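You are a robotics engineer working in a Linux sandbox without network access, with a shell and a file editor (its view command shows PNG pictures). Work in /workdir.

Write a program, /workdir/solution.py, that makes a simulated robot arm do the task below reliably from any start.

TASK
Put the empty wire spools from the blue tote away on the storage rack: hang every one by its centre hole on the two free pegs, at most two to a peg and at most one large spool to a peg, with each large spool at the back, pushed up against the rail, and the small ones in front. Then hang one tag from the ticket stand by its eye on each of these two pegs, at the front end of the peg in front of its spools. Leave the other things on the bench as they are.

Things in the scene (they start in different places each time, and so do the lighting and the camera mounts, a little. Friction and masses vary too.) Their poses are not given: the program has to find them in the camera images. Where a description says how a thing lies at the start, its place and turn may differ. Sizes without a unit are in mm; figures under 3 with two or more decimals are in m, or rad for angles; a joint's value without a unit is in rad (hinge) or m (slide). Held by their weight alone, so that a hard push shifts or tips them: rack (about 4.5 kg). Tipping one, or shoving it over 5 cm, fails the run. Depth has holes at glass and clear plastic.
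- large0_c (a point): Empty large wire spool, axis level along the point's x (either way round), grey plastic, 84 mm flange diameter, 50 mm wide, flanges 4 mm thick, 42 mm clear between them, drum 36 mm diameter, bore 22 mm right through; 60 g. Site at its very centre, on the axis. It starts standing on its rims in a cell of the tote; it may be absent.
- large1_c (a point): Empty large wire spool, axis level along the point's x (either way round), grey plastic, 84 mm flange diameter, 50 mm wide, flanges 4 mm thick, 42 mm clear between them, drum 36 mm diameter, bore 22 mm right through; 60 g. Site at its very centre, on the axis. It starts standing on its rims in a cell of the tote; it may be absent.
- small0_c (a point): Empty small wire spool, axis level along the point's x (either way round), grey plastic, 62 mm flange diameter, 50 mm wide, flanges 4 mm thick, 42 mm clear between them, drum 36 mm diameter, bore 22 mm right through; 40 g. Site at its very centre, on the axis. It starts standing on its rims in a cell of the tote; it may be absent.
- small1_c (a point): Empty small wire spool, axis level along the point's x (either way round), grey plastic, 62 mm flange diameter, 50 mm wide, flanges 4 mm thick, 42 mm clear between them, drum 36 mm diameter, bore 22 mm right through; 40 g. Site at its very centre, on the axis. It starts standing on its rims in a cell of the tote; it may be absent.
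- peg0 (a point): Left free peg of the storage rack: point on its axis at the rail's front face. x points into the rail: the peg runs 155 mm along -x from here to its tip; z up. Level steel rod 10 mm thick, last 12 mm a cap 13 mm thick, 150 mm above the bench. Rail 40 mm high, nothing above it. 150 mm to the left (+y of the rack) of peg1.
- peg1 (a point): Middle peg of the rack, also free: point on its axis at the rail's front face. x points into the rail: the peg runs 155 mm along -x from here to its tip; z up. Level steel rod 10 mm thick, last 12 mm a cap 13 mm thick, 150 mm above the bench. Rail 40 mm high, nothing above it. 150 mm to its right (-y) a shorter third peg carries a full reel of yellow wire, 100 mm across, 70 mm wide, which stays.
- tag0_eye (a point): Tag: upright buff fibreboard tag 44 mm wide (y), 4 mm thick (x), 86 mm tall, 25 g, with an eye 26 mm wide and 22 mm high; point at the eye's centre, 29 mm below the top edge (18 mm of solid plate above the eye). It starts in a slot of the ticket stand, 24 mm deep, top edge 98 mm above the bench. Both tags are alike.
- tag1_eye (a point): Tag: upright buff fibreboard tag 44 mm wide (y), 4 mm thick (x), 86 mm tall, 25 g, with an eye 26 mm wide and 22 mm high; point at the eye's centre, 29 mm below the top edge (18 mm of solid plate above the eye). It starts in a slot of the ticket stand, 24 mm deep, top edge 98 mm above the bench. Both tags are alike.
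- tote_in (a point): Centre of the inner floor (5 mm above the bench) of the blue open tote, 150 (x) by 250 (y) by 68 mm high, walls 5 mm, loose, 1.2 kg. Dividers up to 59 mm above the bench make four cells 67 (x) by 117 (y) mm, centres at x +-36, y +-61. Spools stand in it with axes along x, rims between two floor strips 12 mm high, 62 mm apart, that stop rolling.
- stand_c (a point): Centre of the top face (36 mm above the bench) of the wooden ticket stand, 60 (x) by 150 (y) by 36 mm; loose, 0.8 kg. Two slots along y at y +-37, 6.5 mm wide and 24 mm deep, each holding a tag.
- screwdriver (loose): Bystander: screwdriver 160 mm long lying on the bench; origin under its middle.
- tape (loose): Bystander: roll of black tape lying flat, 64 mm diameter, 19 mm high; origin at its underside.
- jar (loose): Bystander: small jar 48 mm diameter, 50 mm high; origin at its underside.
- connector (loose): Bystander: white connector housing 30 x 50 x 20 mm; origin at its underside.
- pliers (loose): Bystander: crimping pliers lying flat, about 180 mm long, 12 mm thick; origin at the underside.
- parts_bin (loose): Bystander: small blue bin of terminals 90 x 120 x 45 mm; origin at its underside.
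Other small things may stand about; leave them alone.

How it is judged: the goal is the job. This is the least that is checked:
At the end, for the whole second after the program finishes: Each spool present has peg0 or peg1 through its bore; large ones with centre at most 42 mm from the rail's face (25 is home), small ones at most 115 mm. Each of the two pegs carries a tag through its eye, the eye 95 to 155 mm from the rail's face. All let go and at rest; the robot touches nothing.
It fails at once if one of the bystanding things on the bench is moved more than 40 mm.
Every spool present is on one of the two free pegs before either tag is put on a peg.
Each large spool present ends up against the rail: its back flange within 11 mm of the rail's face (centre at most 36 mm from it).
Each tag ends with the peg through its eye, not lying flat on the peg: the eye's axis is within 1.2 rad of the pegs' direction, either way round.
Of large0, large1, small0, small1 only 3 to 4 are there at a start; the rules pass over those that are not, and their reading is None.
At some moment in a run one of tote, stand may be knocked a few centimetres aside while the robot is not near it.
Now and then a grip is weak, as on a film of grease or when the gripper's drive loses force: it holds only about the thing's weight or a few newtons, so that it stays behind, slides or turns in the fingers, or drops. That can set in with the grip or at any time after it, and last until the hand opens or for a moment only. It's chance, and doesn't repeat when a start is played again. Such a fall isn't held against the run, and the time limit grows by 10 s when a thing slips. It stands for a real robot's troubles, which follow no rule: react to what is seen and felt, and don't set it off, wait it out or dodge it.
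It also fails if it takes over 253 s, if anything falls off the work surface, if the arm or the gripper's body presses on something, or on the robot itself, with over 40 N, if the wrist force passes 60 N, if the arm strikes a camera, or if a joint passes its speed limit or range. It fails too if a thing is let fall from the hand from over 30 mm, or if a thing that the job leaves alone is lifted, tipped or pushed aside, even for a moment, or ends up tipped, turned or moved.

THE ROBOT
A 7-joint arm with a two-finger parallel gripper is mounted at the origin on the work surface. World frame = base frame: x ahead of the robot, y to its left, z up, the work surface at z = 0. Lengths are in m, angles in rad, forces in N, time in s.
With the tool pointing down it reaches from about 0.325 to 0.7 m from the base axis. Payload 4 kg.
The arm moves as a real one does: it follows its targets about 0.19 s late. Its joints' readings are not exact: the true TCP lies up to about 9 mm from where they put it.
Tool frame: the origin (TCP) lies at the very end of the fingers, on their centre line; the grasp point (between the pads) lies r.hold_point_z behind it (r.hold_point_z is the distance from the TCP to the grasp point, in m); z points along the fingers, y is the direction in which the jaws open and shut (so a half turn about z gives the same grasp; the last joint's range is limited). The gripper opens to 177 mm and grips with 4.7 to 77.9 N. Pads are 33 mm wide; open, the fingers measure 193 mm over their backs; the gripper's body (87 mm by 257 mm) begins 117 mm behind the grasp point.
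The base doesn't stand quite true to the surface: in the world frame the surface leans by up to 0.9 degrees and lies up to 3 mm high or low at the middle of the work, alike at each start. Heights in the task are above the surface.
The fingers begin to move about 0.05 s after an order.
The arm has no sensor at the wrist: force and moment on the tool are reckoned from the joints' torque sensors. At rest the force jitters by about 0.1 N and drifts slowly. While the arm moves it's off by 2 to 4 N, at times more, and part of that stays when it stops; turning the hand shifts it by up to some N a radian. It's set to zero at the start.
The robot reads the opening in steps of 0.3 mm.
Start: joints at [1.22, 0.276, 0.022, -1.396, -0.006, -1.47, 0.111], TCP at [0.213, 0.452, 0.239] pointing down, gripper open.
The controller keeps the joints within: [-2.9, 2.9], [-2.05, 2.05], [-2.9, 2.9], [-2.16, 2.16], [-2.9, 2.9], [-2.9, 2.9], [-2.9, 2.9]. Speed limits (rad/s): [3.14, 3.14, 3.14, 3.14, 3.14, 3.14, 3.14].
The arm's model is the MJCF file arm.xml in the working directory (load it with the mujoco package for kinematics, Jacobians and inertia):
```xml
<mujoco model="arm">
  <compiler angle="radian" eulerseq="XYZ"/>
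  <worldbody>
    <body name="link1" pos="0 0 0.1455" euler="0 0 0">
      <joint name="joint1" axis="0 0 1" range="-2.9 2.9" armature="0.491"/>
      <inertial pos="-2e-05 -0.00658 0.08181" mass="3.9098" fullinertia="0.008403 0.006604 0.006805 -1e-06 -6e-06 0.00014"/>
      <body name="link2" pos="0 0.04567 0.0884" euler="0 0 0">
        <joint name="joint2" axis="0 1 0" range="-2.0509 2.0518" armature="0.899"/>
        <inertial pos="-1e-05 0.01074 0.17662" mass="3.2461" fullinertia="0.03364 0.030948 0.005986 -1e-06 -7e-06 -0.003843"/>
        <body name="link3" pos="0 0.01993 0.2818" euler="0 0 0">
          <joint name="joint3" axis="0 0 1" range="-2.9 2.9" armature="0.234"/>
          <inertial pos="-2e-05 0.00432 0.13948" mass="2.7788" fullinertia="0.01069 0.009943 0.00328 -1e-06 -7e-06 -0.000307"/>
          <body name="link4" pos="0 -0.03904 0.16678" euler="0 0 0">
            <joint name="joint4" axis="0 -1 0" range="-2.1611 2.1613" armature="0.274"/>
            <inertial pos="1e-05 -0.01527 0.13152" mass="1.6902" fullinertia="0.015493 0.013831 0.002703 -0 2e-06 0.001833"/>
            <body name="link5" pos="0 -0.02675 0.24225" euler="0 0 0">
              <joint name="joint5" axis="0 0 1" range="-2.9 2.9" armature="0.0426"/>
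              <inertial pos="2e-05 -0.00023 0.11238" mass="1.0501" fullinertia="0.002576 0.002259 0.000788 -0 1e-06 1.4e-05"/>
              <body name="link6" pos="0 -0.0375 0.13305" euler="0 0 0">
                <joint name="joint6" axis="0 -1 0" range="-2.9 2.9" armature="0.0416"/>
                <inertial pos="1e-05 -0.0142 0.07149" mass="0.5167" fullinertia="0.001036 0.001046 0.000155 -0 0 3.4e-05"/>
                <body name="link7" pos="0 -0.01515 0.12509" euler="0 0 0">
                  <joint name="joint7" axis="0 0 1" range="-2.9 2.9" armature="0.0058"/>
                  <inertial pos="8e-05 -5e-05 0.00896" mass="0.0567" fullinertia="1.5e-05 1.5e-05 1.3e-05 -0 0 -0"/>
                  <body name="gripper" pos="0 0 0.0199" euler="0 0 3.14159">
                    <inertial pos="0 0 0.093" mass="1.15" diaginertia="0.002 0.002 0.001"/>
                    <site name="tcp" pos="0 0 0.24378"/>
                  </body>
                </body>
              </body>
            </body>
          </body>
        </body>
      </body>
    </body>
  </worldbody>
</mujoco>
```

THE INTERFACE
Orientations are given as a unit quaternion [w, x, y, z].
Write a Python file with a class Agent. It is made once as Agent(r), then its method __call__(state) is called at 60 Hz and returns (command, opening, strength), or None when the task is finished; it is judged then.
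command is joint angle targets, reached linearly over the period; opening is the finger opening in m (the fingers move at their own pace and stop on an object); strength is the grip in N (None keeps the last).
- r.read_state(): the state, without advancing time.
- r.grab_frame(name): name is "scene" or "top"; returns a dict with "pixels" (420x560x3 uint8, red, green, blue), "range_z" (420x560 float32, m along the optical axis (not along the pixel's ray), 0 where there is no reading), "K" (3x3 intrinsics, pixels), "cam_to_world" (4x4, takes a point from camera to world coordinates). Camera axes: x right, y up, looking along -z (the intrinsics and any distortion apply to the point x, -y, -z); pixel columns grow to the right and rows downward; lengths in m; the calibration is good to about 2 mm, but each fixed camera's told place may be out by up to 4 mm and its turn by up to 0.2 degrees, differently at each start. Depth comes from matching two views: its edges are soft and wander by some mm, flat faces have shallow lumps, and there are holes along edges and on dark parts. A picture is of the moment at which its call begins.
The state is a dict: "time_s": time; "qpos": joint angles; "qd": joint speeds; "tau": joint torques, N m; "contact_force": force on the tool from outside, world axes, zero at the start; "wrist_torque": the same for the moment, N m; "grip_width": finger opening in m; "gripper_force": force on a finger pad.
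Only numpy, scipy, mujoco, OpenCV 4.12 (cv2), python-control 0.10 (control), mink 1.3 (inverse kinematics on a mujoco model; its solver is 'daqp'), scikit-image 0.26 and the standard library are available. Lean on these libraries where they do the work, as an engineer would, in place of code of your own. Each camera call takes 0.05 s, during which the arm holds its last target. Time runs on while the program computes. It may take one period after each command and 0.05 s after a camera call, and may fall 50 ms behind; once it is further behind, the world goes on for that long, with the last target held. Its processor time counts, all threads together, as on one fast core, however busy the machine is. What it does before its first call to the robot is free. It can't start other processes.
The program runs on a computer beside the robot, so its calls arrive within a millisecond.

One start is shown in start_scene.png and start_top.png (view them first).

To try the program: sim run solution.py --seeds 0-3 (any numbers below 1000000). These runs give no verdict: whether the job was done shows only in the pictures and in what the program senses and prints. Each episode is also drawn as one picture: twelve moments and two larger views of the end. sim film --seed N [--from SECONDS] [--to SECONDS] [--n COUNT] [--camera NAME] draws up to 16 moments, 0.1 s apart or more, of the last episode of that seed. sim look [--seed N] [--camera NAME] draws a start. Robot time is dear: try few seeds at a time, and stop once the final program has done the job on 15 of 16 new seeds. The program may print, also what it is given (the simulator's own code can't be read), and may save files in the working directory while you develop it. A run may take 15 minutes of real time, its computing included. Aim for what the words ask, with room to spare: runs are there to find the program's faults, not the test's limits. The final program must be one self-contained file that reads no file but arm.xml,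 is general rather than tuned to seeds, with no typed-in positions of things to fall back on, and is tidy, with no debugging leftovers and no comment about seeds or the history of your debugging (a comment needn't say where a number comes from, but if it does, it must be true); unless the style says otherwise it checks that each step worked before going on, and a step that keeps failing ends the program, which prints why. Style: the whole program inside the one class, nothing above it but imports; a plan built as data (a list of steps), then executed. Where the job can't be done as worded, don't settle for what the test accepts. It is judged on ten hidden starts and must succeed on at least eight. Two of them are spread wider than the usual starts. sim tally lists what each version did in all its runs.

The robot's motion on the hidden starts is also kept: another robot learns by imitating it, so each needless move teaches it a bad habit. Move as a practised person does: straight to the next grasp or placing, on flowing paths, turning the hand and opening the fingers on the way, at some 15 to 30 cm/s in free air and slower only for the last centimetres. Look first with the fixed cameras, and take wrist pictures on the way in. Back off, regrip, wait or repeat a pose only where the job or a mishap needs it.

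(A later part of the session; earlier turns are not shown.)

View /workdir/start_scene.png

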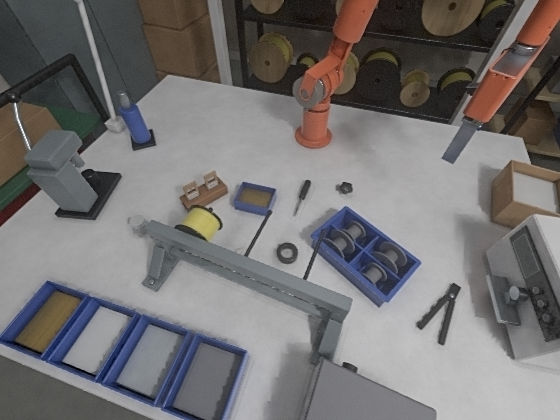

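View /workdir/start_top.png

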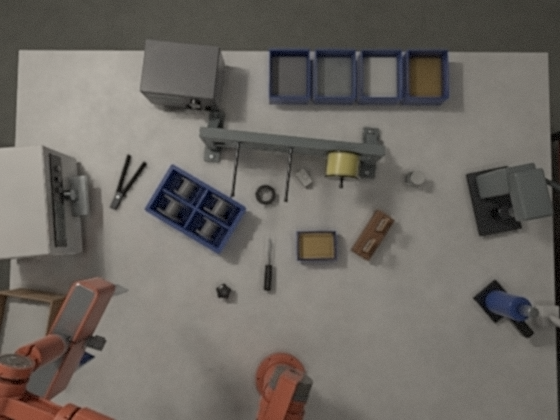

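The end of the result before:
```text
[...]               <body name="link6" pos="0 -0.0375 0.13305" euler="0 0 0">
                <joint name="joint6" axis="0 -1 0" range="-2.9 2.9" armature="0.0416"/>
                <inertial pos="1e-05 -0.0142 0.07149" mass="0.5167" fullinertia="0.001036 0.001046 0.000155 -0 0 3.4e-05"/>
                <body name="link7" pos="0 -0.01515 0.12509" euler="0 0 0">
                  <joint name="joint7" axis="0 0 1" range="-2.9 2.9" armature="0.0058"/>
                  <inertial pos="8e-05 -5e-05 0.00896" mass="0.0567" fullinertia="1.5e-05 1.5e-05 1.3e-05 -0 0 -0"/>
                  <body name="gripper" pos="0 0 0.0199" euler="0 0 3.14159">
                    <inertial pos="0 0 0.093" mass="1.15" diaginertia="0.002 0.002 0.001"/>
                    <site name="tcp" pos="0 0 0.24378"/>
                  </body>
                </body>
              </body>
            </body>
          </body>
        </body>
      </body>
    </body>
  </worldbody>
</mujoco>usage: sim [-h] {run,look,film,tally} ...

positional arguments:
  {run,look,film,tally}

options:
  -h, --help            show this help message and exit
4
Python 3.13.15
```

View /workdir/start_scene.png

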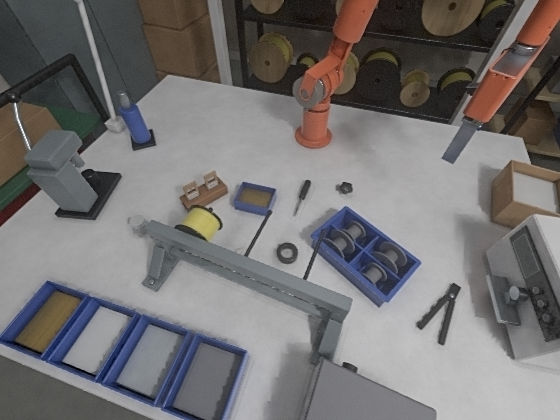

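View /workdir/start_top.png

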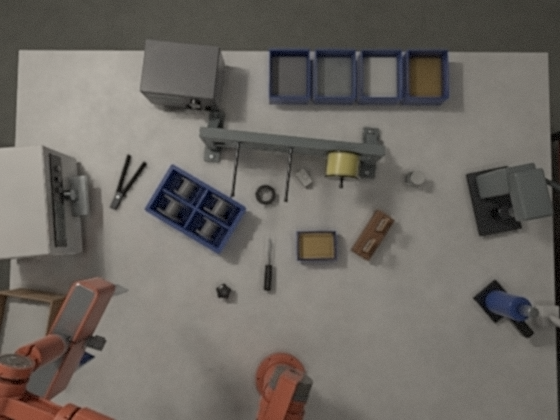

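```bash
cd /workdir; for c in run look film tally; do sim $c --help; done; mkdir -p data; cat > grab.py <<'E'
import numpy as np, pickle, os, time
class Agent:
    def __init__(s, r):
        s.r=r
        print([a for a in dir(r) if not a.startswith('_')], r.hold_point_z)
        d={'st':r.read_state()}
        for n in ('top','scene'):
            d[n]=[r.grab_frame(n) for i in range(4)]
        fn='data/f_%d.pkl'%time.time_ns()
        pickle.dump(d,open(fn,'wb')); print(fn)
        print(d['st'])
        for n in ('top','scene'): print({k:v for k,v in d[n][0].items() if k not in('pixels','range_z')})
    def __call__(s, st): return None
E
sim run grab.py --seeds 0-1; ls data pics
```

```text
usage: sim run [-h] [--seeds SEEDS] [--film] program

positional arguments:
  program

options:
  -h, --help     show this help message and exit
  --seeds SEEDS
  --film
usage: sim look [-h] [--seed SEED] [--camera CAMERA]

options:
  -h, --help       show this help message and exit
  --seed SEED
  --camera CAMERA
usage: sim film [-h] [--seed SEED] [--from START] [--to STOP] [--n N]
                [--camera CAMERA]

options:
  -h, --help       show this help message and exit
  --seed SEED
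  --from START
  --to STOP
  --n N
  --camera CAMERA
usage: sim tally [-h] [program]

positional arguments:
  program

options:
  -h, --help  show this help message and exit
seed 0: ran (1.7 s)
  peaks (forces smoothed over 0.04 s; joint_speed as a share of its limit): {'wrist_N': 0.11, 'joint_speed': 0.0}
  printed:
    ['MotionError', 'grab_frame', 'hold_point_z', 'read_state'] 0.0115
    data/f_1799188551557265833.pkl
    {'time_s': 0.0, 'qpos': array([ 1.21810799,  0.2757257 ,  0.02610008, -1.40015081, -0.00601362,
           -1.47143097,  0.11243724]), 'qd': array([-0.00289447, -0.00127061, -0.00255204,  0.00016368,  0.00050132,
            0.00280147,  0.00021638]), 'tau': array([  0.22746811, -28.15712435,  -0.53794326,  11.76946318,
            -1.62810031,   0.05536263,   0.03305705]), 'contact_force': array([0., 0., 0.]), 'wrist_torque': array([-0.00149639, -0.00096792, -0.0022508 ]), 'gripper_force': 0.0, 'grip_width': 0.177444}
    {'K': array([[432.98306653,   0.        , 277.56521639],
           [  0.        , 432.98306653, 214.4058317 ],
           [  0.        ,   0.        ,   1.        ]]), 'cam_to_world': array([[-0.00596686,  0.99607231, -0.08834222,  0.40507204],
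           [-0.99990494, -0.0048449 ,  0.01290908,  0.00603429],
           [ 0.01243036,  0.08841085,  0.99600653,  1.32548708],
           [ 0.        ,  0.        ,  0.        ,  1.        ]])}
    {'K': array([[278.67941254,   0.        , 279.24154298],
           [  0.        , 278.67941254, 208.39164546],
           [  0.        ,   0.        ,   1.        ]]), 'cam_to_world': array([[-0.29528739, -0.77975642,  0.55207362,  0.95415895],
           [ 0.95538851, -0.23725815,  0.17590158,  0.14934798],
           [-0.00617642,  0.57938631,  0.81502967,  0.77236352],
           [ 0.        ,  0.        ,  0.        ,  1.        ]])}
seed 1: ran (1.7 s)
  peaks (forces smoothed over 0.04 s; joint_speed as a share of its limit): {'wrist_N': 0.11, 'joint_speed': 0.0}
  printed:
    ['MotionError', 'grab_frame', 'hold_point_z', 'read_state'] 0.0115
    data/f_1799188551566186242.pkl
    {'time_s': 0.0, 'qpos': array([ 1.2181222 ,  0.27573872,  0.02608026, -1.40016496, -0.00600961,
           -1.47139338,  0.11240915]), 'qd': array([-0.00258332, -0.0004804 ,  0.00150752,  0.00200442,  0.00076841,
            0.00118636,  0.00082598]), 'tau': array([  0.23066909, -28.133306  ,  -0.52649291,  11.79781625,
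            -1.60688323,   0.06451054,   0.03268411]), 'contact_force': array([0., 0., 0.]), 'wrist_torque': array([ 0.00222111, -0.0050818 ,  0.0015035 ]), 'gripper_force': 0.0, 'grip_width': 0.177444}
    {'K': array([[432.98306653,   0.        , 277.56521639],
           [  0.        , 432.98306653, 214.4058317 ],
           [  0.        ,   0.        ,   1.        ]]), 'cam_to_world': array([[-0.0202093 ,  0.99506163, -0.09717994,  0.38992042],
           [-0.99975698, -0.01925664,  0.01073108,  0.01608804],
           [ 0.00880673,  0.09737319,  0.99520897,  1.34795071],
           [ 0.        ,  0.        ,  0.        ,  1.        ]])}
    {'K': array([[278.67941254,   0.        , 279.24154298],
           [  0.        , 278.67941254, 208.39164546],
           [  0.        ,   0.        ,   1.        ]]), 'cam_to_world': array([[-0.23130043, -0.78381474,  0.57631117,  0.95627911],
           [ 0.97286603, -0.18291356,  0.14168386,  0.12696954],
           [-0.00563877,  0.5934451 ,  0.80485472,  0.73614739],
           [ 0.        ,  0.        ,  0.        ,  1.        ]])}
2 run
data:
f_1799188551557265833.pkl
f_1799188551566186242.pkl

pics:
```

```bash
cd /workdir; mv data/f_1799188551557265833.pkl data/s0.pkl; mv data/f_*.pkl data/s1.pkl
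sed -i '/print(d\[/d;/print({/d;/print(\[/d' grab.py
sim run grab.py --seeds 2-11 | awk '/^seed/{s=$2; sub(":","",s)} /data\/f_/{system("mv "$1" data/s"s".pkl")}'; ls data pics
cat > v.py <<'E'
import pickle,numpy as np,cv2
def load(s): return pickle.load(open(f'data/s{s}.pkl','rb'))
def cloud(f):
    K=f['K'];z=f['range_z'];v,u=np.mgrid[:420,:560]
    P=np.stack([(u-K[0,2])/K[0,0]*z,-(v-K[1,2])/K[1,1]*z,-z],-1)
    T=f['cam_to_world'];W=P@T[:3,:3].T+T[:3,3];W[z==0]=np.nan;return W
def col(h,a,b):
    c=cv2.applyColorMap(np.clip(np.nan_to_num((h-a)/(b-a))*255,0,255).astype(np.uint8),cv2.COLORMAP_TURBO);c[np.isnan(h)]=0;return c
E
python -c "
from v import *
for n in('top','scene'):
  im=[load(s)[n][0]['pixels'][:,:,::-1] for s in range(12)]
  cv2.imwrite(f'pics/all_{n}.png',np.vstack([np.hstack(im[i:i+3]) for i in(0,3,6,9)]))
d=load(0);rows=[]
for n in('top','scene'):
  W=cloud(d[n][0]);rows.append(np.hstack([col(W[...,2],-.02,.2),col(W[...,2],-.015,.015)]))
cv2.imwrite('pics/d.png',cv2.resize(np.vstack(rows),None,fx=1.7,fy=1.7,interpolation=0))
"
```

View /workdir/pics/all_top.png

View /workdir/pics/all_scene.png

View /workdir/pics/d.png

```text
data:
s0.pkl
s1.pkl
s10.pkl
s11.pkl
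s2.pkl
s3.pkl
s4.pkl
s5.pkl
s6.pkl
s7.pkl
s8.pkl
s9.pkl

pics:
```

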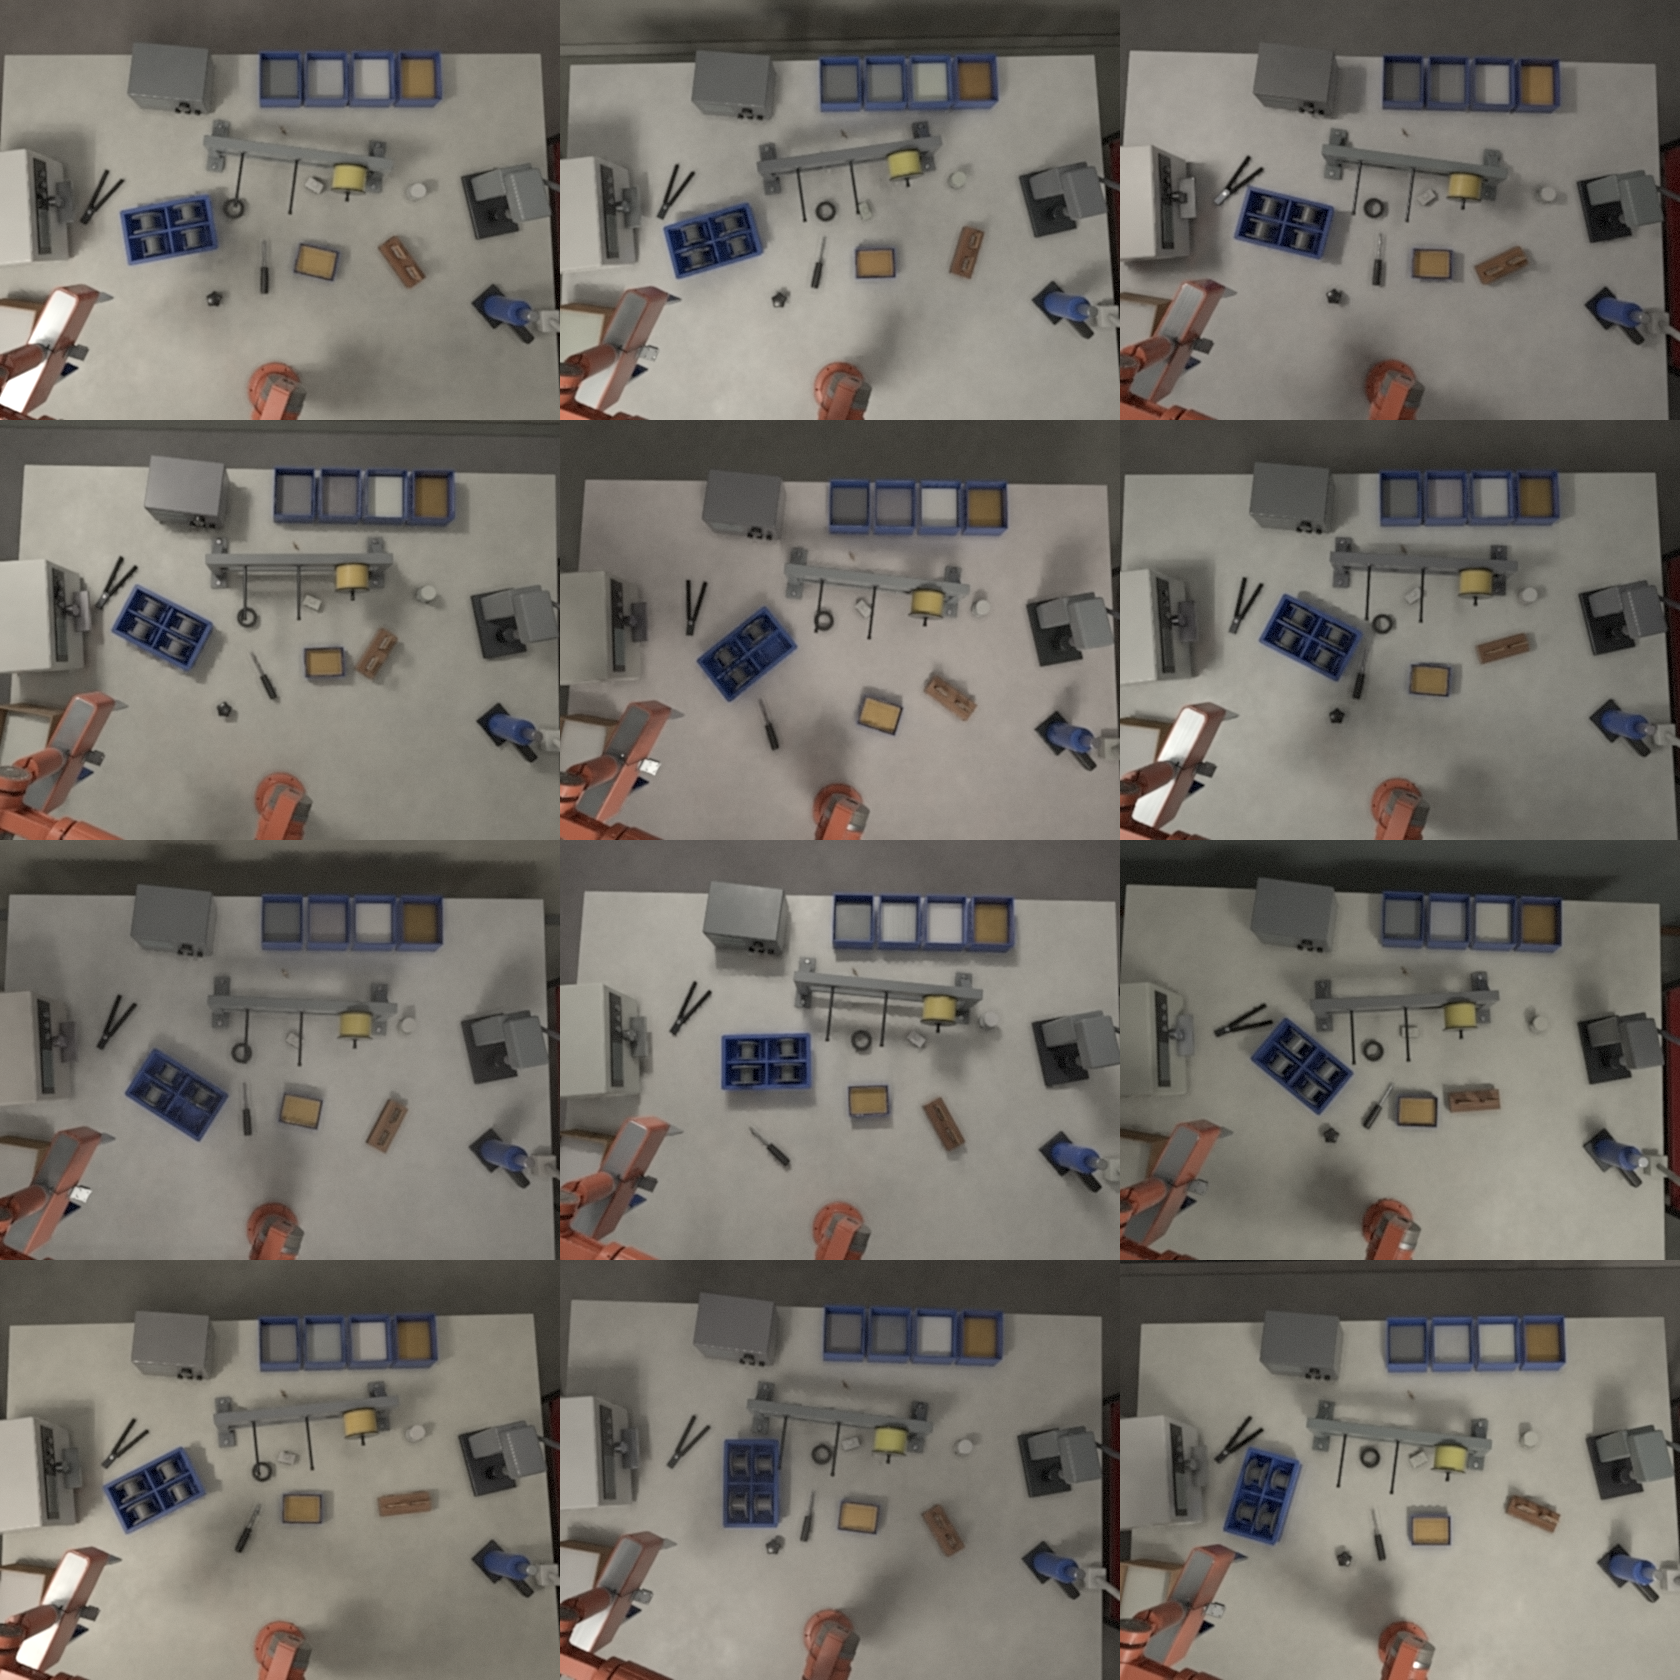

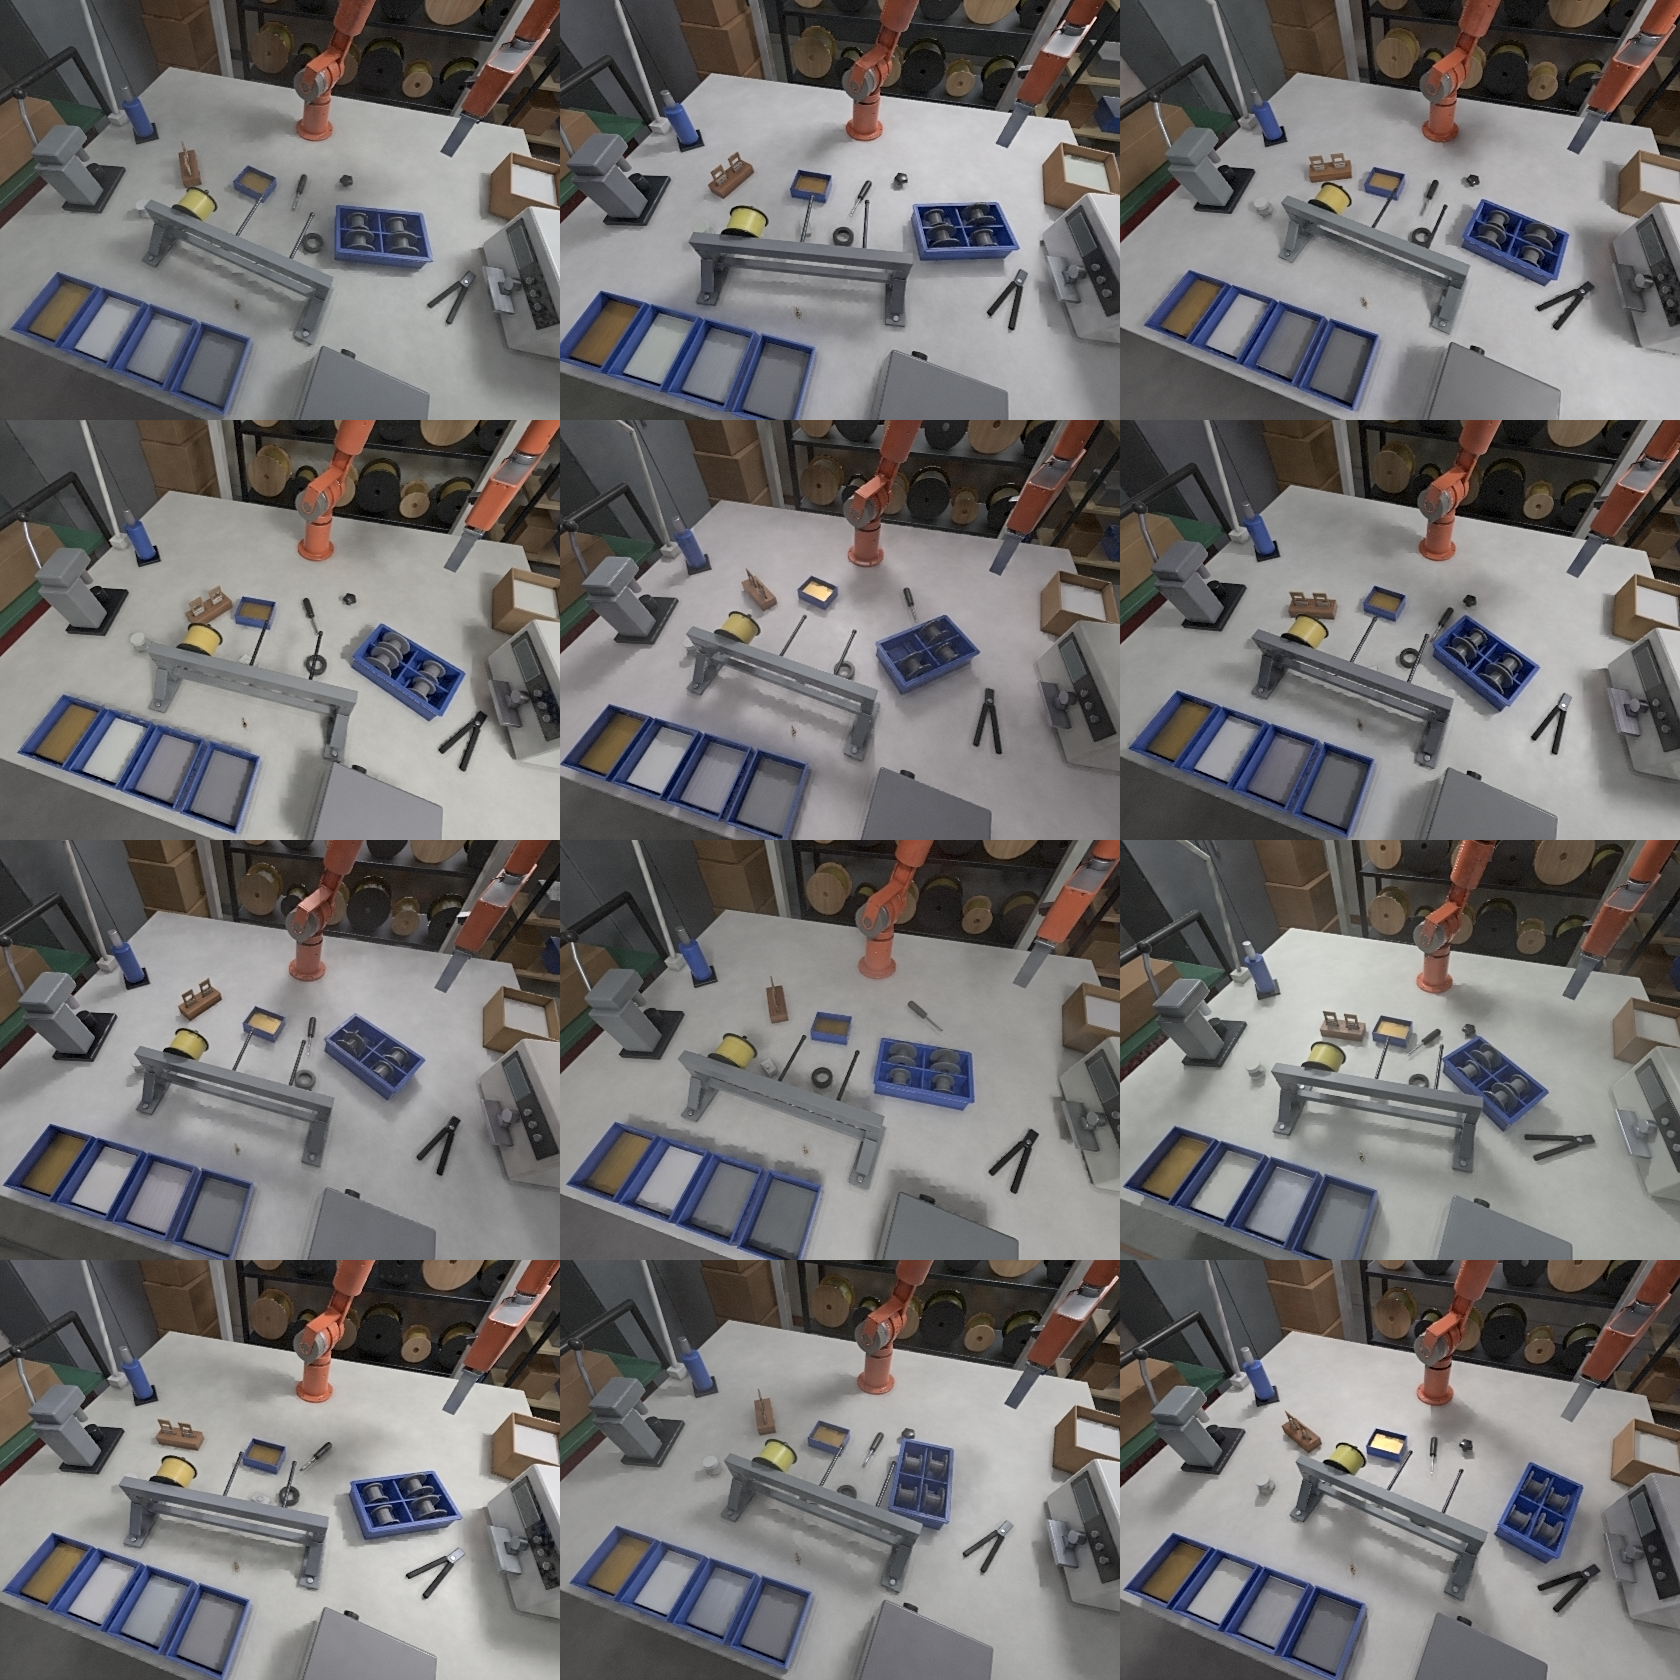

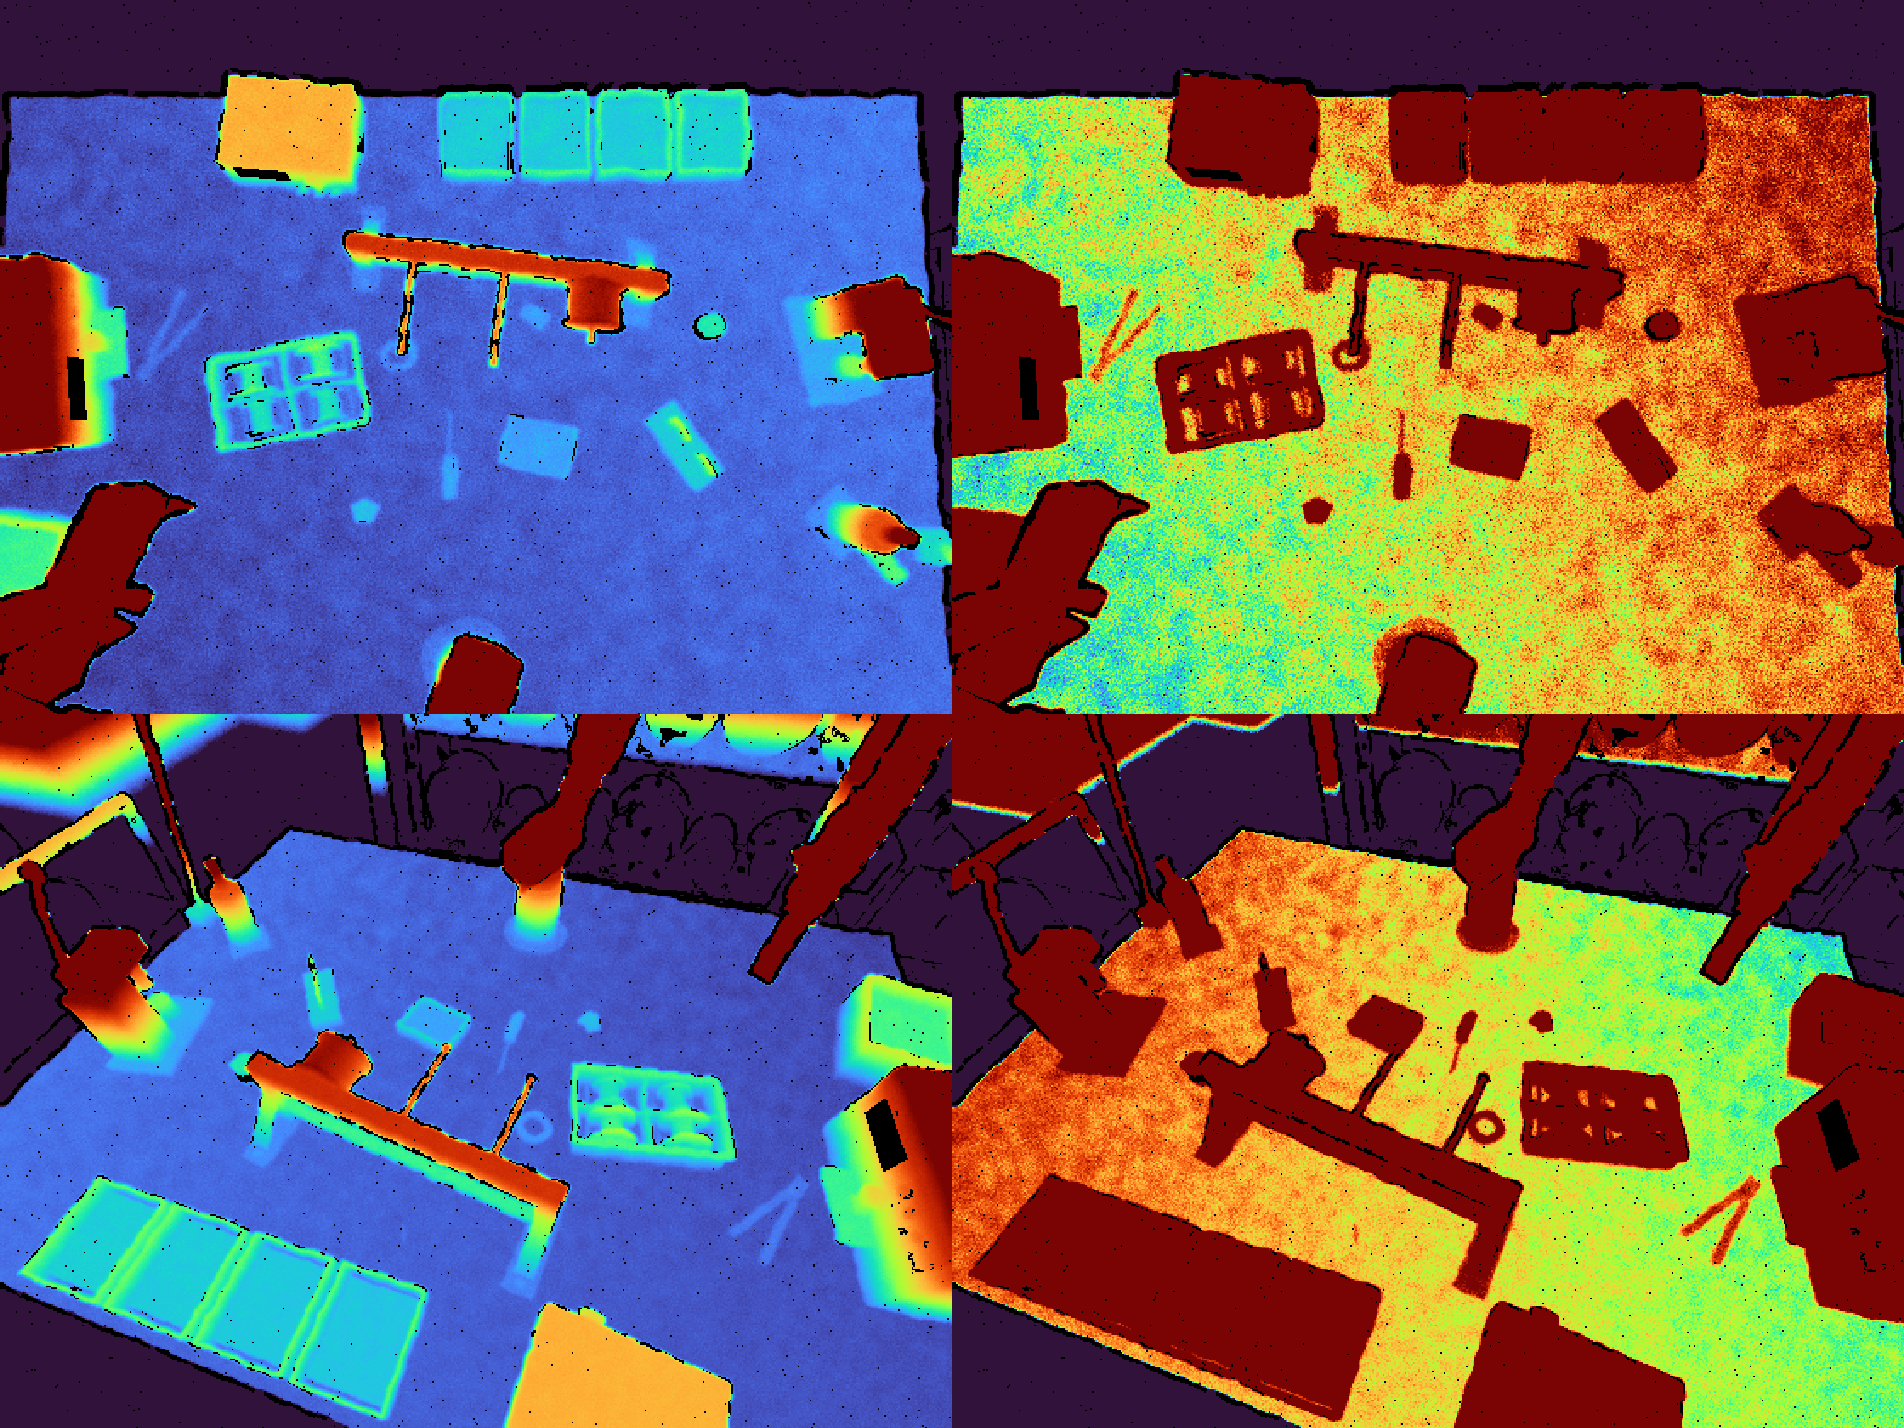

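```bash
cd /workdir; cat > a1.py <<'E'
from v import *
np.set_printoptions(precision=4,suppress=True,linewidth=150)
for s in range(12):
    d=load(s);o=[]
    for n in('top','scene'):
        W=cloud(d[n][0]);m=(abs(W[...,2])<.02)&(W[...,0]>.1)&(W[...,0]<.75)&(abs(W[...,1])<.5)
        P=W[m];A=np.c_[P[:,0]-.45,P[:,1],np.ones(len(P))];k=np.ones(len(P),bool)
        for i in range(5):
            c=np.linalg.lstsq(A[k],P[k,2],rcond=None)[0];r=P[:,2]-A@c;k=abs(r)<.006
        W2=cloud(d[n][1]);dd=(W2-W)[...,2];
        o+= [*(c*1000),r[k].std()*1000,np.nanstd(dd[m][k])*707, np.nanstd(cv2.blur(np.nan_to_num(dd),(5,5))[m][k])*707]
    print(s,d['st']['qpos'],np.round(o,1),d['top'][0]['K'][0])
def proj(f,p):
    T=f['cam_to_world'];c=(p-T[:3,3])@T[:3,:3];K=f['K'];return np.array([K[0,2]+K[0,0]*c[0]/-c[2],K[1,2]+K[1,1]*c[1]/c[2]])
rows=[]
for s,p in((0,(.45,.33,.05)),(10,(.42,.25,.05)),(1,(.38,-.35,.05))):
  d=load(s);r=[]
  for n in('top','scene'):
    f=d[n][0];u,v=proj(f,np.array(p)).astype(int);sl=np.s_[v-60:v+60,u-60:u+60]
    r+=[cv2.convertScaleAbs(f['pixels'][sl][...,::-1],alpha=1.5),col(cloud(f)[...,2],0,.11)[sl]]
  rows.append(np.hstack(r))
cv2.imwrite('pics/d.png',cv2.resize(np.vstack(rows),None,fx=4,fy=4,interpolation=cv2.INTER_CUBIC))
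E
python a1.py
```

View /workdir/pics/d.png

```text
0 [ 1.2181  0.2757  0.0261 -1.4002 -0.006  -1.4714  0.1124] [ 5.8 -8.9  3.5  2.7  2.7  1.1  2.2 -8.1  3.7  1.8  1.5  0.6] [432.9831   0.     277.5652]
1 [ 1.2181  0.2757  0.0261 -1.4002 -0.006  -1.4714  0.1124] [ 5.  -5.9  1.   2.7  2.8  1.1  6.4 -8.3 -4.4  1.7  1.5  0.7] [432.9831   0.     277.5652]
2 [ 1.2181  0.2757  0.0261 -1.4002 -0.006  -1.4714  0.1124] [  8.4 -10.2   3.9   2.8   2.8   1.1   6.3  -6.6  -4.6   1.8   1.5   0.7] [432.9831   0.     277.5652]
3 [ 1.2181  0.2757  0.0261 -1.4002 -0.006  -1.4714  0.1124] [  5.6 -12.3  -0.8   2.7   2.8   1.1   6.6 -11.7   1.3   1.8   1.6   0.7] [432.9831   0.     277.5652]
4 [ 1.2181  0.2757  0.0261 -1.4001 -0.006  -1.4714  0.1124] [  5.1 -10.9  -1.8   2.8   2.8   1.1   4.1  -9.1   3.1   1.8   1.5   0.7] [432.9831   0.     277.5652]
5 [ 1.2181  0.2757  0.0261 -1.4002 -0.006  -1.4714  0.1124] [  6.1  -9.7  -2.2   2.7   2.8   1.    3.9 -11.2  -0.    1.8   1.5   0.7] [432.9831   0.     277.5652]
6 [ 1.2181  0.2757  0.0261 -1.4002 -0.006  -1.4714  0.1124] [  5.8 -13.7   2.3   2.7   2.8   1.1   6.8 -10.5   2.5   1.7   1.5   0.6] [432.9831   0.     277.5652]
7 [ 1.2181  0.2757  0.0261 -1.4002 -0.006  -1.4714  0.1124] [  7.5 -11.3  -0.7   2.7   2.8   1.    3.5  -9.9  -1.5   1.7   1.5   0.6] [432.9831   0.     277.5652]
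8 [ 1.2181  0.2757  0.0261 -1.4001 -0.006  -1.4714  0.1124] [  5.7 -10.   -0.4   2.7   2.8   1.1   7.2 -13.2  -3.8   1.7   1.6   0.7] [432.9831   0.     277.5652]
9 [ 1.2181  0.2757  0.0261 -1.4001 -0.006  -1.4714  0.1124] [  6.5 -10.6   1.1   2.8   2.8   1.1   7.1  -7.5  -2.1   1.8   1.5   0.7] [432.9831   0.     277.5652]
10 [ 1.2181  0.2758  0.0261 -1.4001 -0.006  -1.4714  0.1124] [  5.   -8.   -0.6   2.8   2.8   1.1   8.5 -10.    0.9   1.7   1.5   0.6] [432.9831   0.     277.5652]
11 [ 1.2181  0.2757  0.0261 -1.4002 -0.006  -1.4714  0.1124] [  3.3 -11.1   2.6   2.8   2.8   1.1   3.8 -10.7  -1.6   1.7   1.5   0.6] [432.9831   0.     277.5652]
```

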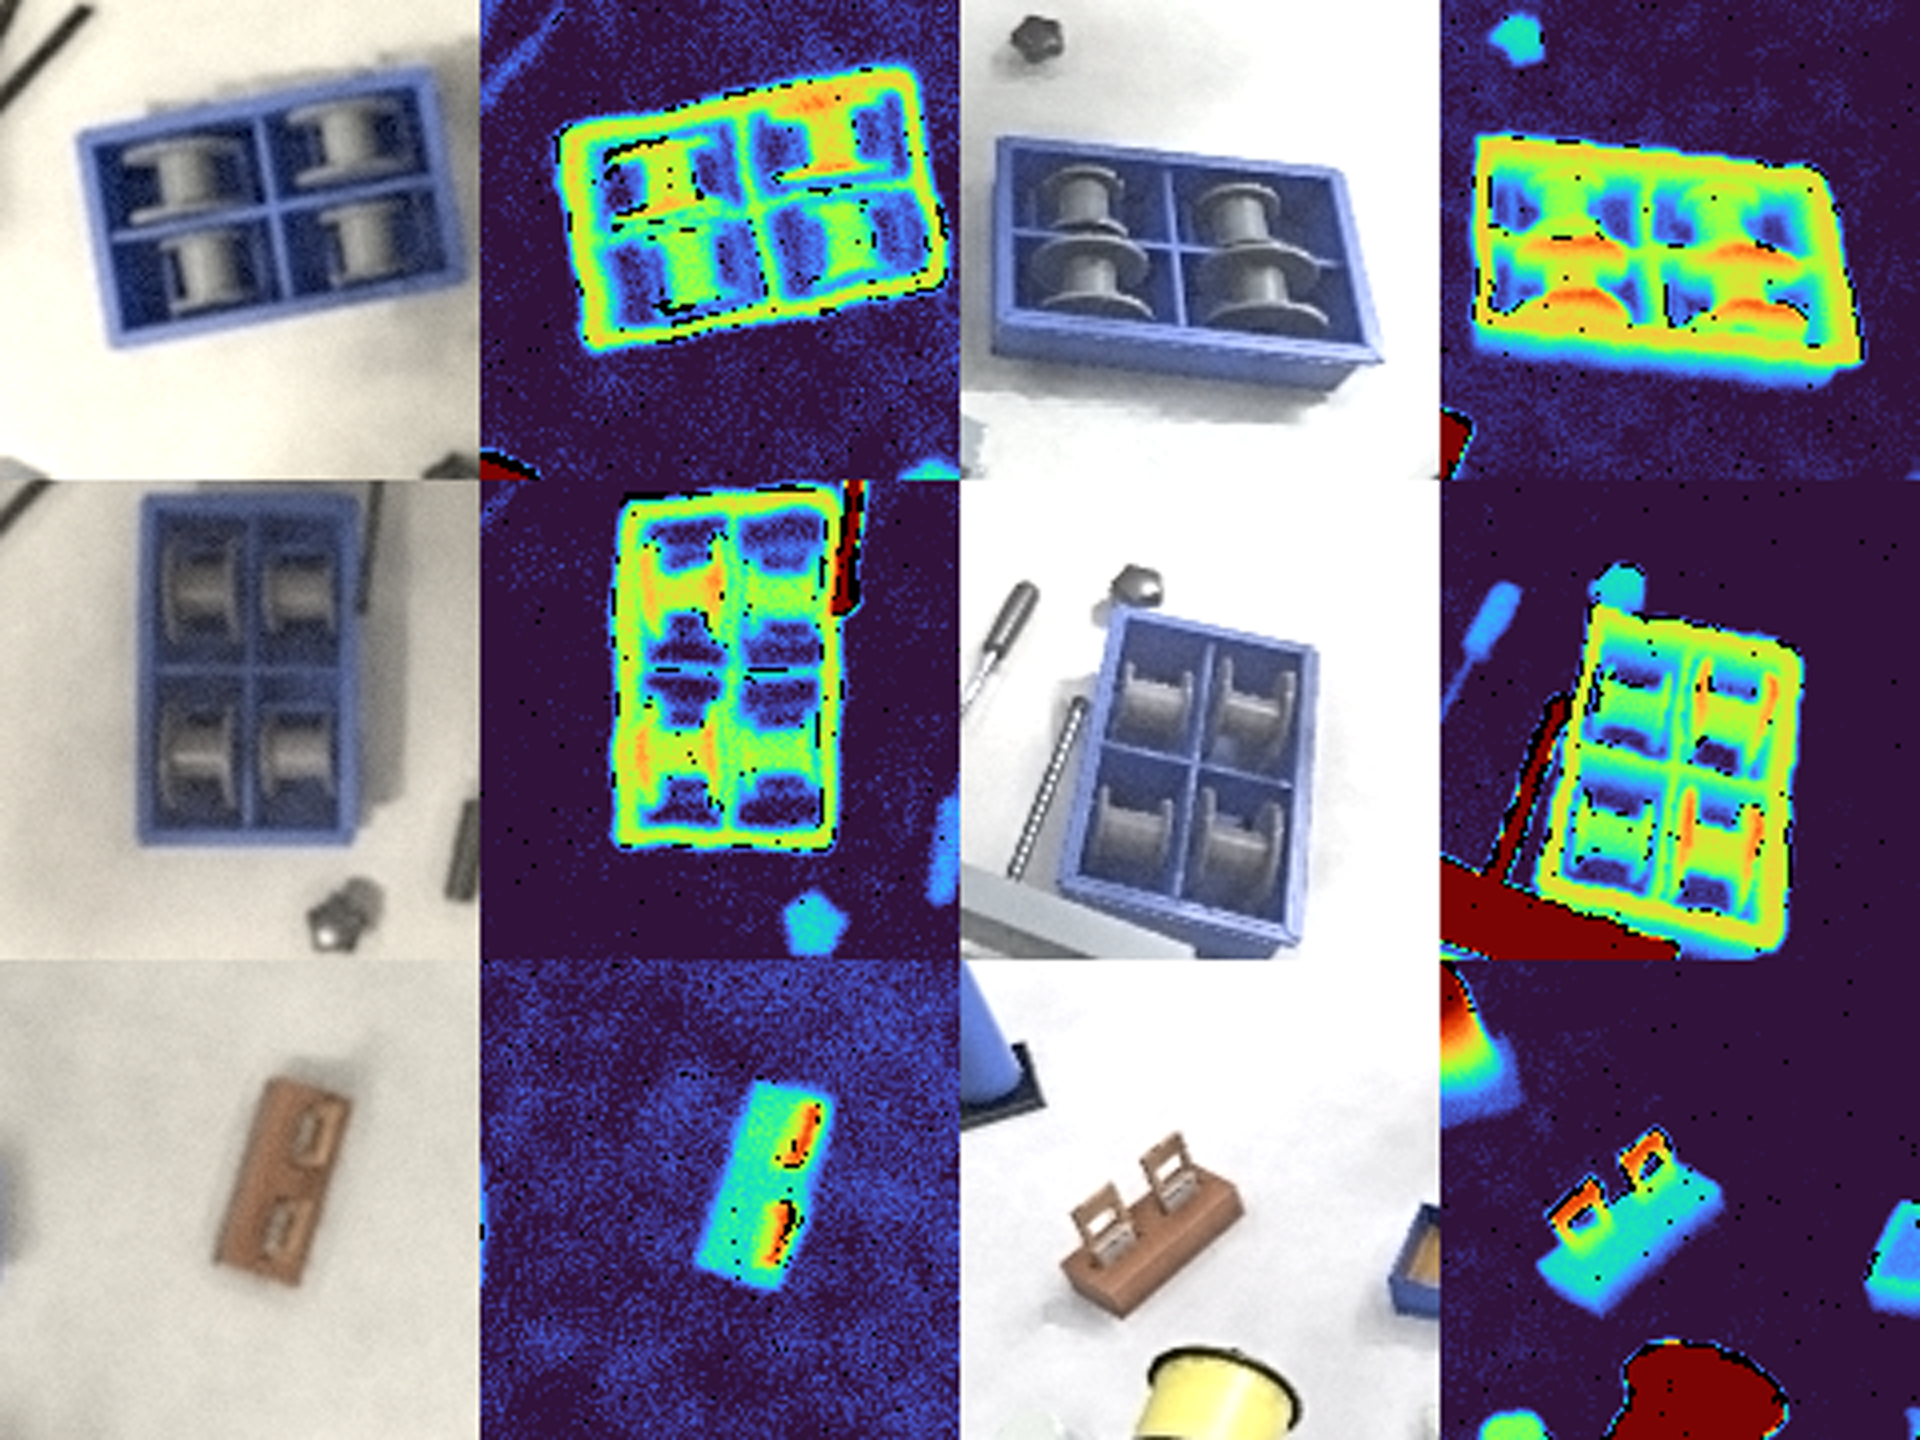

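```bash
cd /workdir; cat > cal.py <<'E'
import numpy as np, pickle, time, mujoco
from scipy.spatial.transform import Rotation as Ro
class Agent:
    def __init__(s, r):
        s.r=r; s.m=mujoco.MjModel.from_xml_path('arm.xml'); s.d=mujoco.MjData(s.m)
        s.st=r.read_state(); s.q=s.st['qpos'].copy(); s.q0=s.q.copy(); s.log=[]; s.fr=[]; s.w=.177; s.g=s.run()
    def fk(s,q):
        s.d.qpos[:]=q; mujoco.mj_kinematics(s.m,s.d); mujoco.mj_comPos(s.m,s.d)
        return s.d.site_xpos[0].copy(), s.d.site_xmat[0].reshape(3,3).copy()
    def ik(s,p,R):
        q=s.q.copy(); J=np.zeros((6,7))
        for i in range(3):
            a,B=s.fk(q); mujoco.mj_jacSite(s.m,s.d,J[:3],J[3:],0)
            e=np.r_[p-a,Ro.from_matrix(R@B.T).as_rotvec()]; k=[0,1,3,4,5,6]
            q[k]+=np.linalg.solve(J[:,k],e)
        return q
    def snap(s):
        s.fr.append(dict(st=s.r.read_state(),qc=s.q.copy(),top=[s.r.grab_frame('top') for i in range(2)],scene=[s.r.grab_frame('scene') for i in range(2)]))
    def run(s):
        p,R=s.fk(s.q); print(p,R); y=np.arctan2(R[1,0],R[0,0]); y0=0 if abs(y)<1.57 else np.sign(y)*np.pi
        s.snap()
        for P in [(.42,.33,.13,0,.05),(.40,.33,.13,1.57,.05),(.33,.25,.13,-1.,.036),(.40,.12,.14,0,.036),(.38,-.04,.14,0,.036),(.33,-.33,.14,0,.06),(.33,-.33,.14,-1.57,.06),(.55,-.04,.24,0,.05),(.62,.1,.35,0,.06),(.62,.1,.35,1.57,.12),(.62,.1,.35,2.6,.177)]:
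            p1=np.array(P[:3]); y1=y0+P[3]; s.w=P[4]; n=int(60*max(1,np.linalg.norm(p1-p)/.2,abs(y1-y)/1.2))
            for i in range(n+45):
                t=min(1,(i+1)/n); t=t**3*(10-15*t+6*t*t)
                s.q=s.ik(p+(p1-p)*t,Ro.from_euler('z',y+(y1-y)*t).as_matrix()@np.diag([1,-1,-1.])); yield
            p,y=p1,y1; s.snap()
        fn='data/c_%d.pkl'%time.time_ns(); pickle.dump((s.log,s.fr),open(fn,'wb')); print(fn)
    def __call__(s, st):
        s.st=st
        if next(s.g,1): return None
        s.log.append((st,s.q.copy(),s.w)); return s.q,s.w,30
E
sim run cal.py --seeds 0-2 | tee /tmp/o; awk '/^seed/{s=$2; sub(":","",s)} /data\/c_/{system("mv "$1" data/c"s".pkl")}' /tmp/o
cat >> v.py <<'E'
np.set_printoptions(precision=4,suppress=True,linewidth=170)
def proj(f,p):
    T=f['cam_to_world'];c=(np.asarray(p)-T[:3,3])@T[:3,:3];K=f['K'];return np.stack([K[0,2]+K[0,0]*c[...,0]/-c[...,2],K[1,2]+K[1,1]*c[...,1]/c[...,2]],-1)
import mujoco
M=mujoco.MjModel.from_xml_path('arm.xml');D=mujoco.MjData(M)
def fk(q):
    D.qpos[:]=q;mujoco.mj_kinematics(M,D);mujoco.mj_comPos(M,D);return D.site_xpos[0].copy(),D.site_xmat[0].reshape(3,3).copy()
def crop(im,uv,h,z):
    A=np.array([[z,0,z*(h-uv[0])],[0,z,z*(h-uv[1])]],float);return cv2.warpAffine(np.ascontiguousarray(im),A,(2*h*z,2*h*z),flags=cv2.INTER_CUBIC),A
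E
python -c "import matplotlib; print('mpl')"
cat > a2.py <<'E'
from v import *
log,fr=pickle.load(open('data/c0.pkl','rb'))
for n in ('scene','top'):
  ims=[]
  for F in fr:
    p,R=fk(F['st']['qpos']);f=F[n][0];im,A=crop(f['pixels'][...,::-1],proj(f,p-R[:,2]*.09),80,3);w=F['st']['grip_width']/2
    for x in(-.0165,.0165):
      for y in(-w,w):
        cv2.circle(im,(A@np.r_[proj(f,p+R@[x,y,0]),1]).round().astype(int),2,(0,255,0),-1)
    for x in(-.0435,.0435):
      for y in(-.1285,.1285):
        cv2.circle(im,(A@np.r_[proj(f,p+R@[x,y,-.1285]),1]).round().astype(int),2,(255,255,0),-1)
    ims.append(im)
  cv2.imwrite(f'pics/{n}.png',np.vstack([np.hstack(ims[i:i+4]) for i in(0,4,8)]))
for st,q,w in log[:260:4]:
    print('%.2f'%st['time_s'],fk(q)[0]*1000//.1/10,fk(st['qpos'])[0]*1000//.1/10,st['contact_force'].round(1),st['wrist_torque'].round(2),round(st['grip_width'],4),round(st['gripper_force'],1))
for F in fr: print((F['st']['qpos']-F['qc'])*1000,F['st']['contact_force'])
E
python a2.py
```

View /workdir/pics/scene.png

View /workdir/pics/top.png

```text
seed 0: stopped at 25.35 s: the program stopped with an error, or used up its computing time (25.35 s)
  peaks (forces smoothed over 0.04 s; joint_speed as a share of its limit): {'wrist_N': 2.15, 'joint_speed': 0.75}
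  printed:
    Traceback (most recent call last):
      File "/workdir/cal.py", line 31, in __call__
        if next(s.g,1): return None
           ~~~~^^^^^^^
      File "/workdir/cal.py", line 28, in run
        fn='data/c_%d.pkl'%time.time_ns(); pickle.dump((s.log,s.fr),open(fn,'wb')); print(fn)
                                           ~~~~~~~~~~~^^^^^^^^^^^^^^^^^^^^^^^^^^^^
    OSError: [Errno 27] File too large
    [0.21147921 0.45073779 0.23691619] [[ 4.25365621e-01  9.05017043e-01 -2.87061264e-03]
     [ 9.05003559e-01 -4.25375029e-01 -4.96404062e-03]
     [-5.71362830e-03 -4.86382437e-04 -9.99983559e-01]]
seed 1: stopped at 25.35 s: the program stopped with an error, or used up its computing time (25.35 s)
  peaks (forces smoothed over 0.04 s; joint_speed as a share of its limit): {'wrist_N': 2.15, 'joint_speed': 0.75}
  printed:
    Traceback (most recent call last):
      File "/workdir/cal.py", line 31, in __call__
        if next(s.g,1): return None
           ~~~~^^^^^^^
      File "/workdir/cal.py", line 28, in run
        fn='data/c_%d.pkl'%time.time_ns(); pickle.dump((s.log,s.fr),open(fn,'wb')); print(fn)
                                           ~~~~~~~~~~~^^^^^^^^^^^^^^^^^^^^^^^^^^^^
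    OSError: [Errno 27] File too large
    [0.2114822  0.45074423 0.23690477] [[ 4.25344951e-01  9.05026771e-01 -2.86633425e-03]
     [ 9.05013340e-01 -4.25354330e-01 -4.95462554e-03]
     [-5.70327644e-03 -4.86645776e-04 -9.99983618e-01]]
seed 2: stopped at 25.35 s: the program stopped with an error, or used up its computing time (25.35 s)
  peaks (forces smoothed over 0.04 s; joint_speed as a share of its limit): {'wrist_N': 2.15, 'joint_speed': 0.75}
  printed:
    Traceback (most recent call last):
      File "/workdir/cal.py", line 31, in __call__
        if next(s.g,1): return None
           ~~~~^^^^^^^
      File "/workdir/cal.py", line 28, in run
        fn='data/c_%d.pkl'%time.time_ns(); pickle.dump((s.log,s.fr),open(fn,'wb')); print(fn)
                                           ~~~~~~~~~~~^^^^^^^^^^^^^^^^^^^^^^^^^^^^
    OSError: [Errno 27] File too large
    [0.21147874 0.45075822 0.2369098 ] [[ 4.25326992e-01  9.05035274e-01 -2.84634475e-03]
     [ 9.05021938e-01 -4.25336250e-01 -4.93630826e-03]
     [-5.67818670e-03 -4.76459292e-04 -9.99983765e-01]]
seed 0 drawn, picture: /workdir/pics/film_15_0.png
seed 1 drawn, picture: /workdir/pics/film_15_1.png
seed 2 drawn, picture: /workdir/pics/film_15_2.png
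3 run
mpl
sh: -c: line 1: syntax error near unexpected token `('
sh: -c: line 1: `mv fn='data/c_%d.pkl'%time.time_ns(); data/c0.pkl'
sh: -c: line 1: syntax error near unexpected token `('
sh: -c: line 1: `mv fn='data/c_%d.pkl'%time.time_ns(); data/c1.pkl'
sh: -c: line 1: syntax error near unexpected token `('
sh: -c: line 1: `mv fn='data/c_%d.pkl'%time.time_ns(); data/c2.pkl'
Traceback (most recent call last):
  File "/workdir/a2.py", line 2, in <module>
    log,fr=pickle.load(open('data/c0.pkl','rb'))
                       ~~~~^^^^^^^^^^^^^^^^^^^^
FileNotFoundError: [Errno 2] No such file or directory: 'data/c0.pkl'
```

```text
The path /workdir/pics/scene.png does not exist. Please provide a valid path.
```

```text
The path /workdir/pics/top.png does not exist. Please provide a valid path.
```

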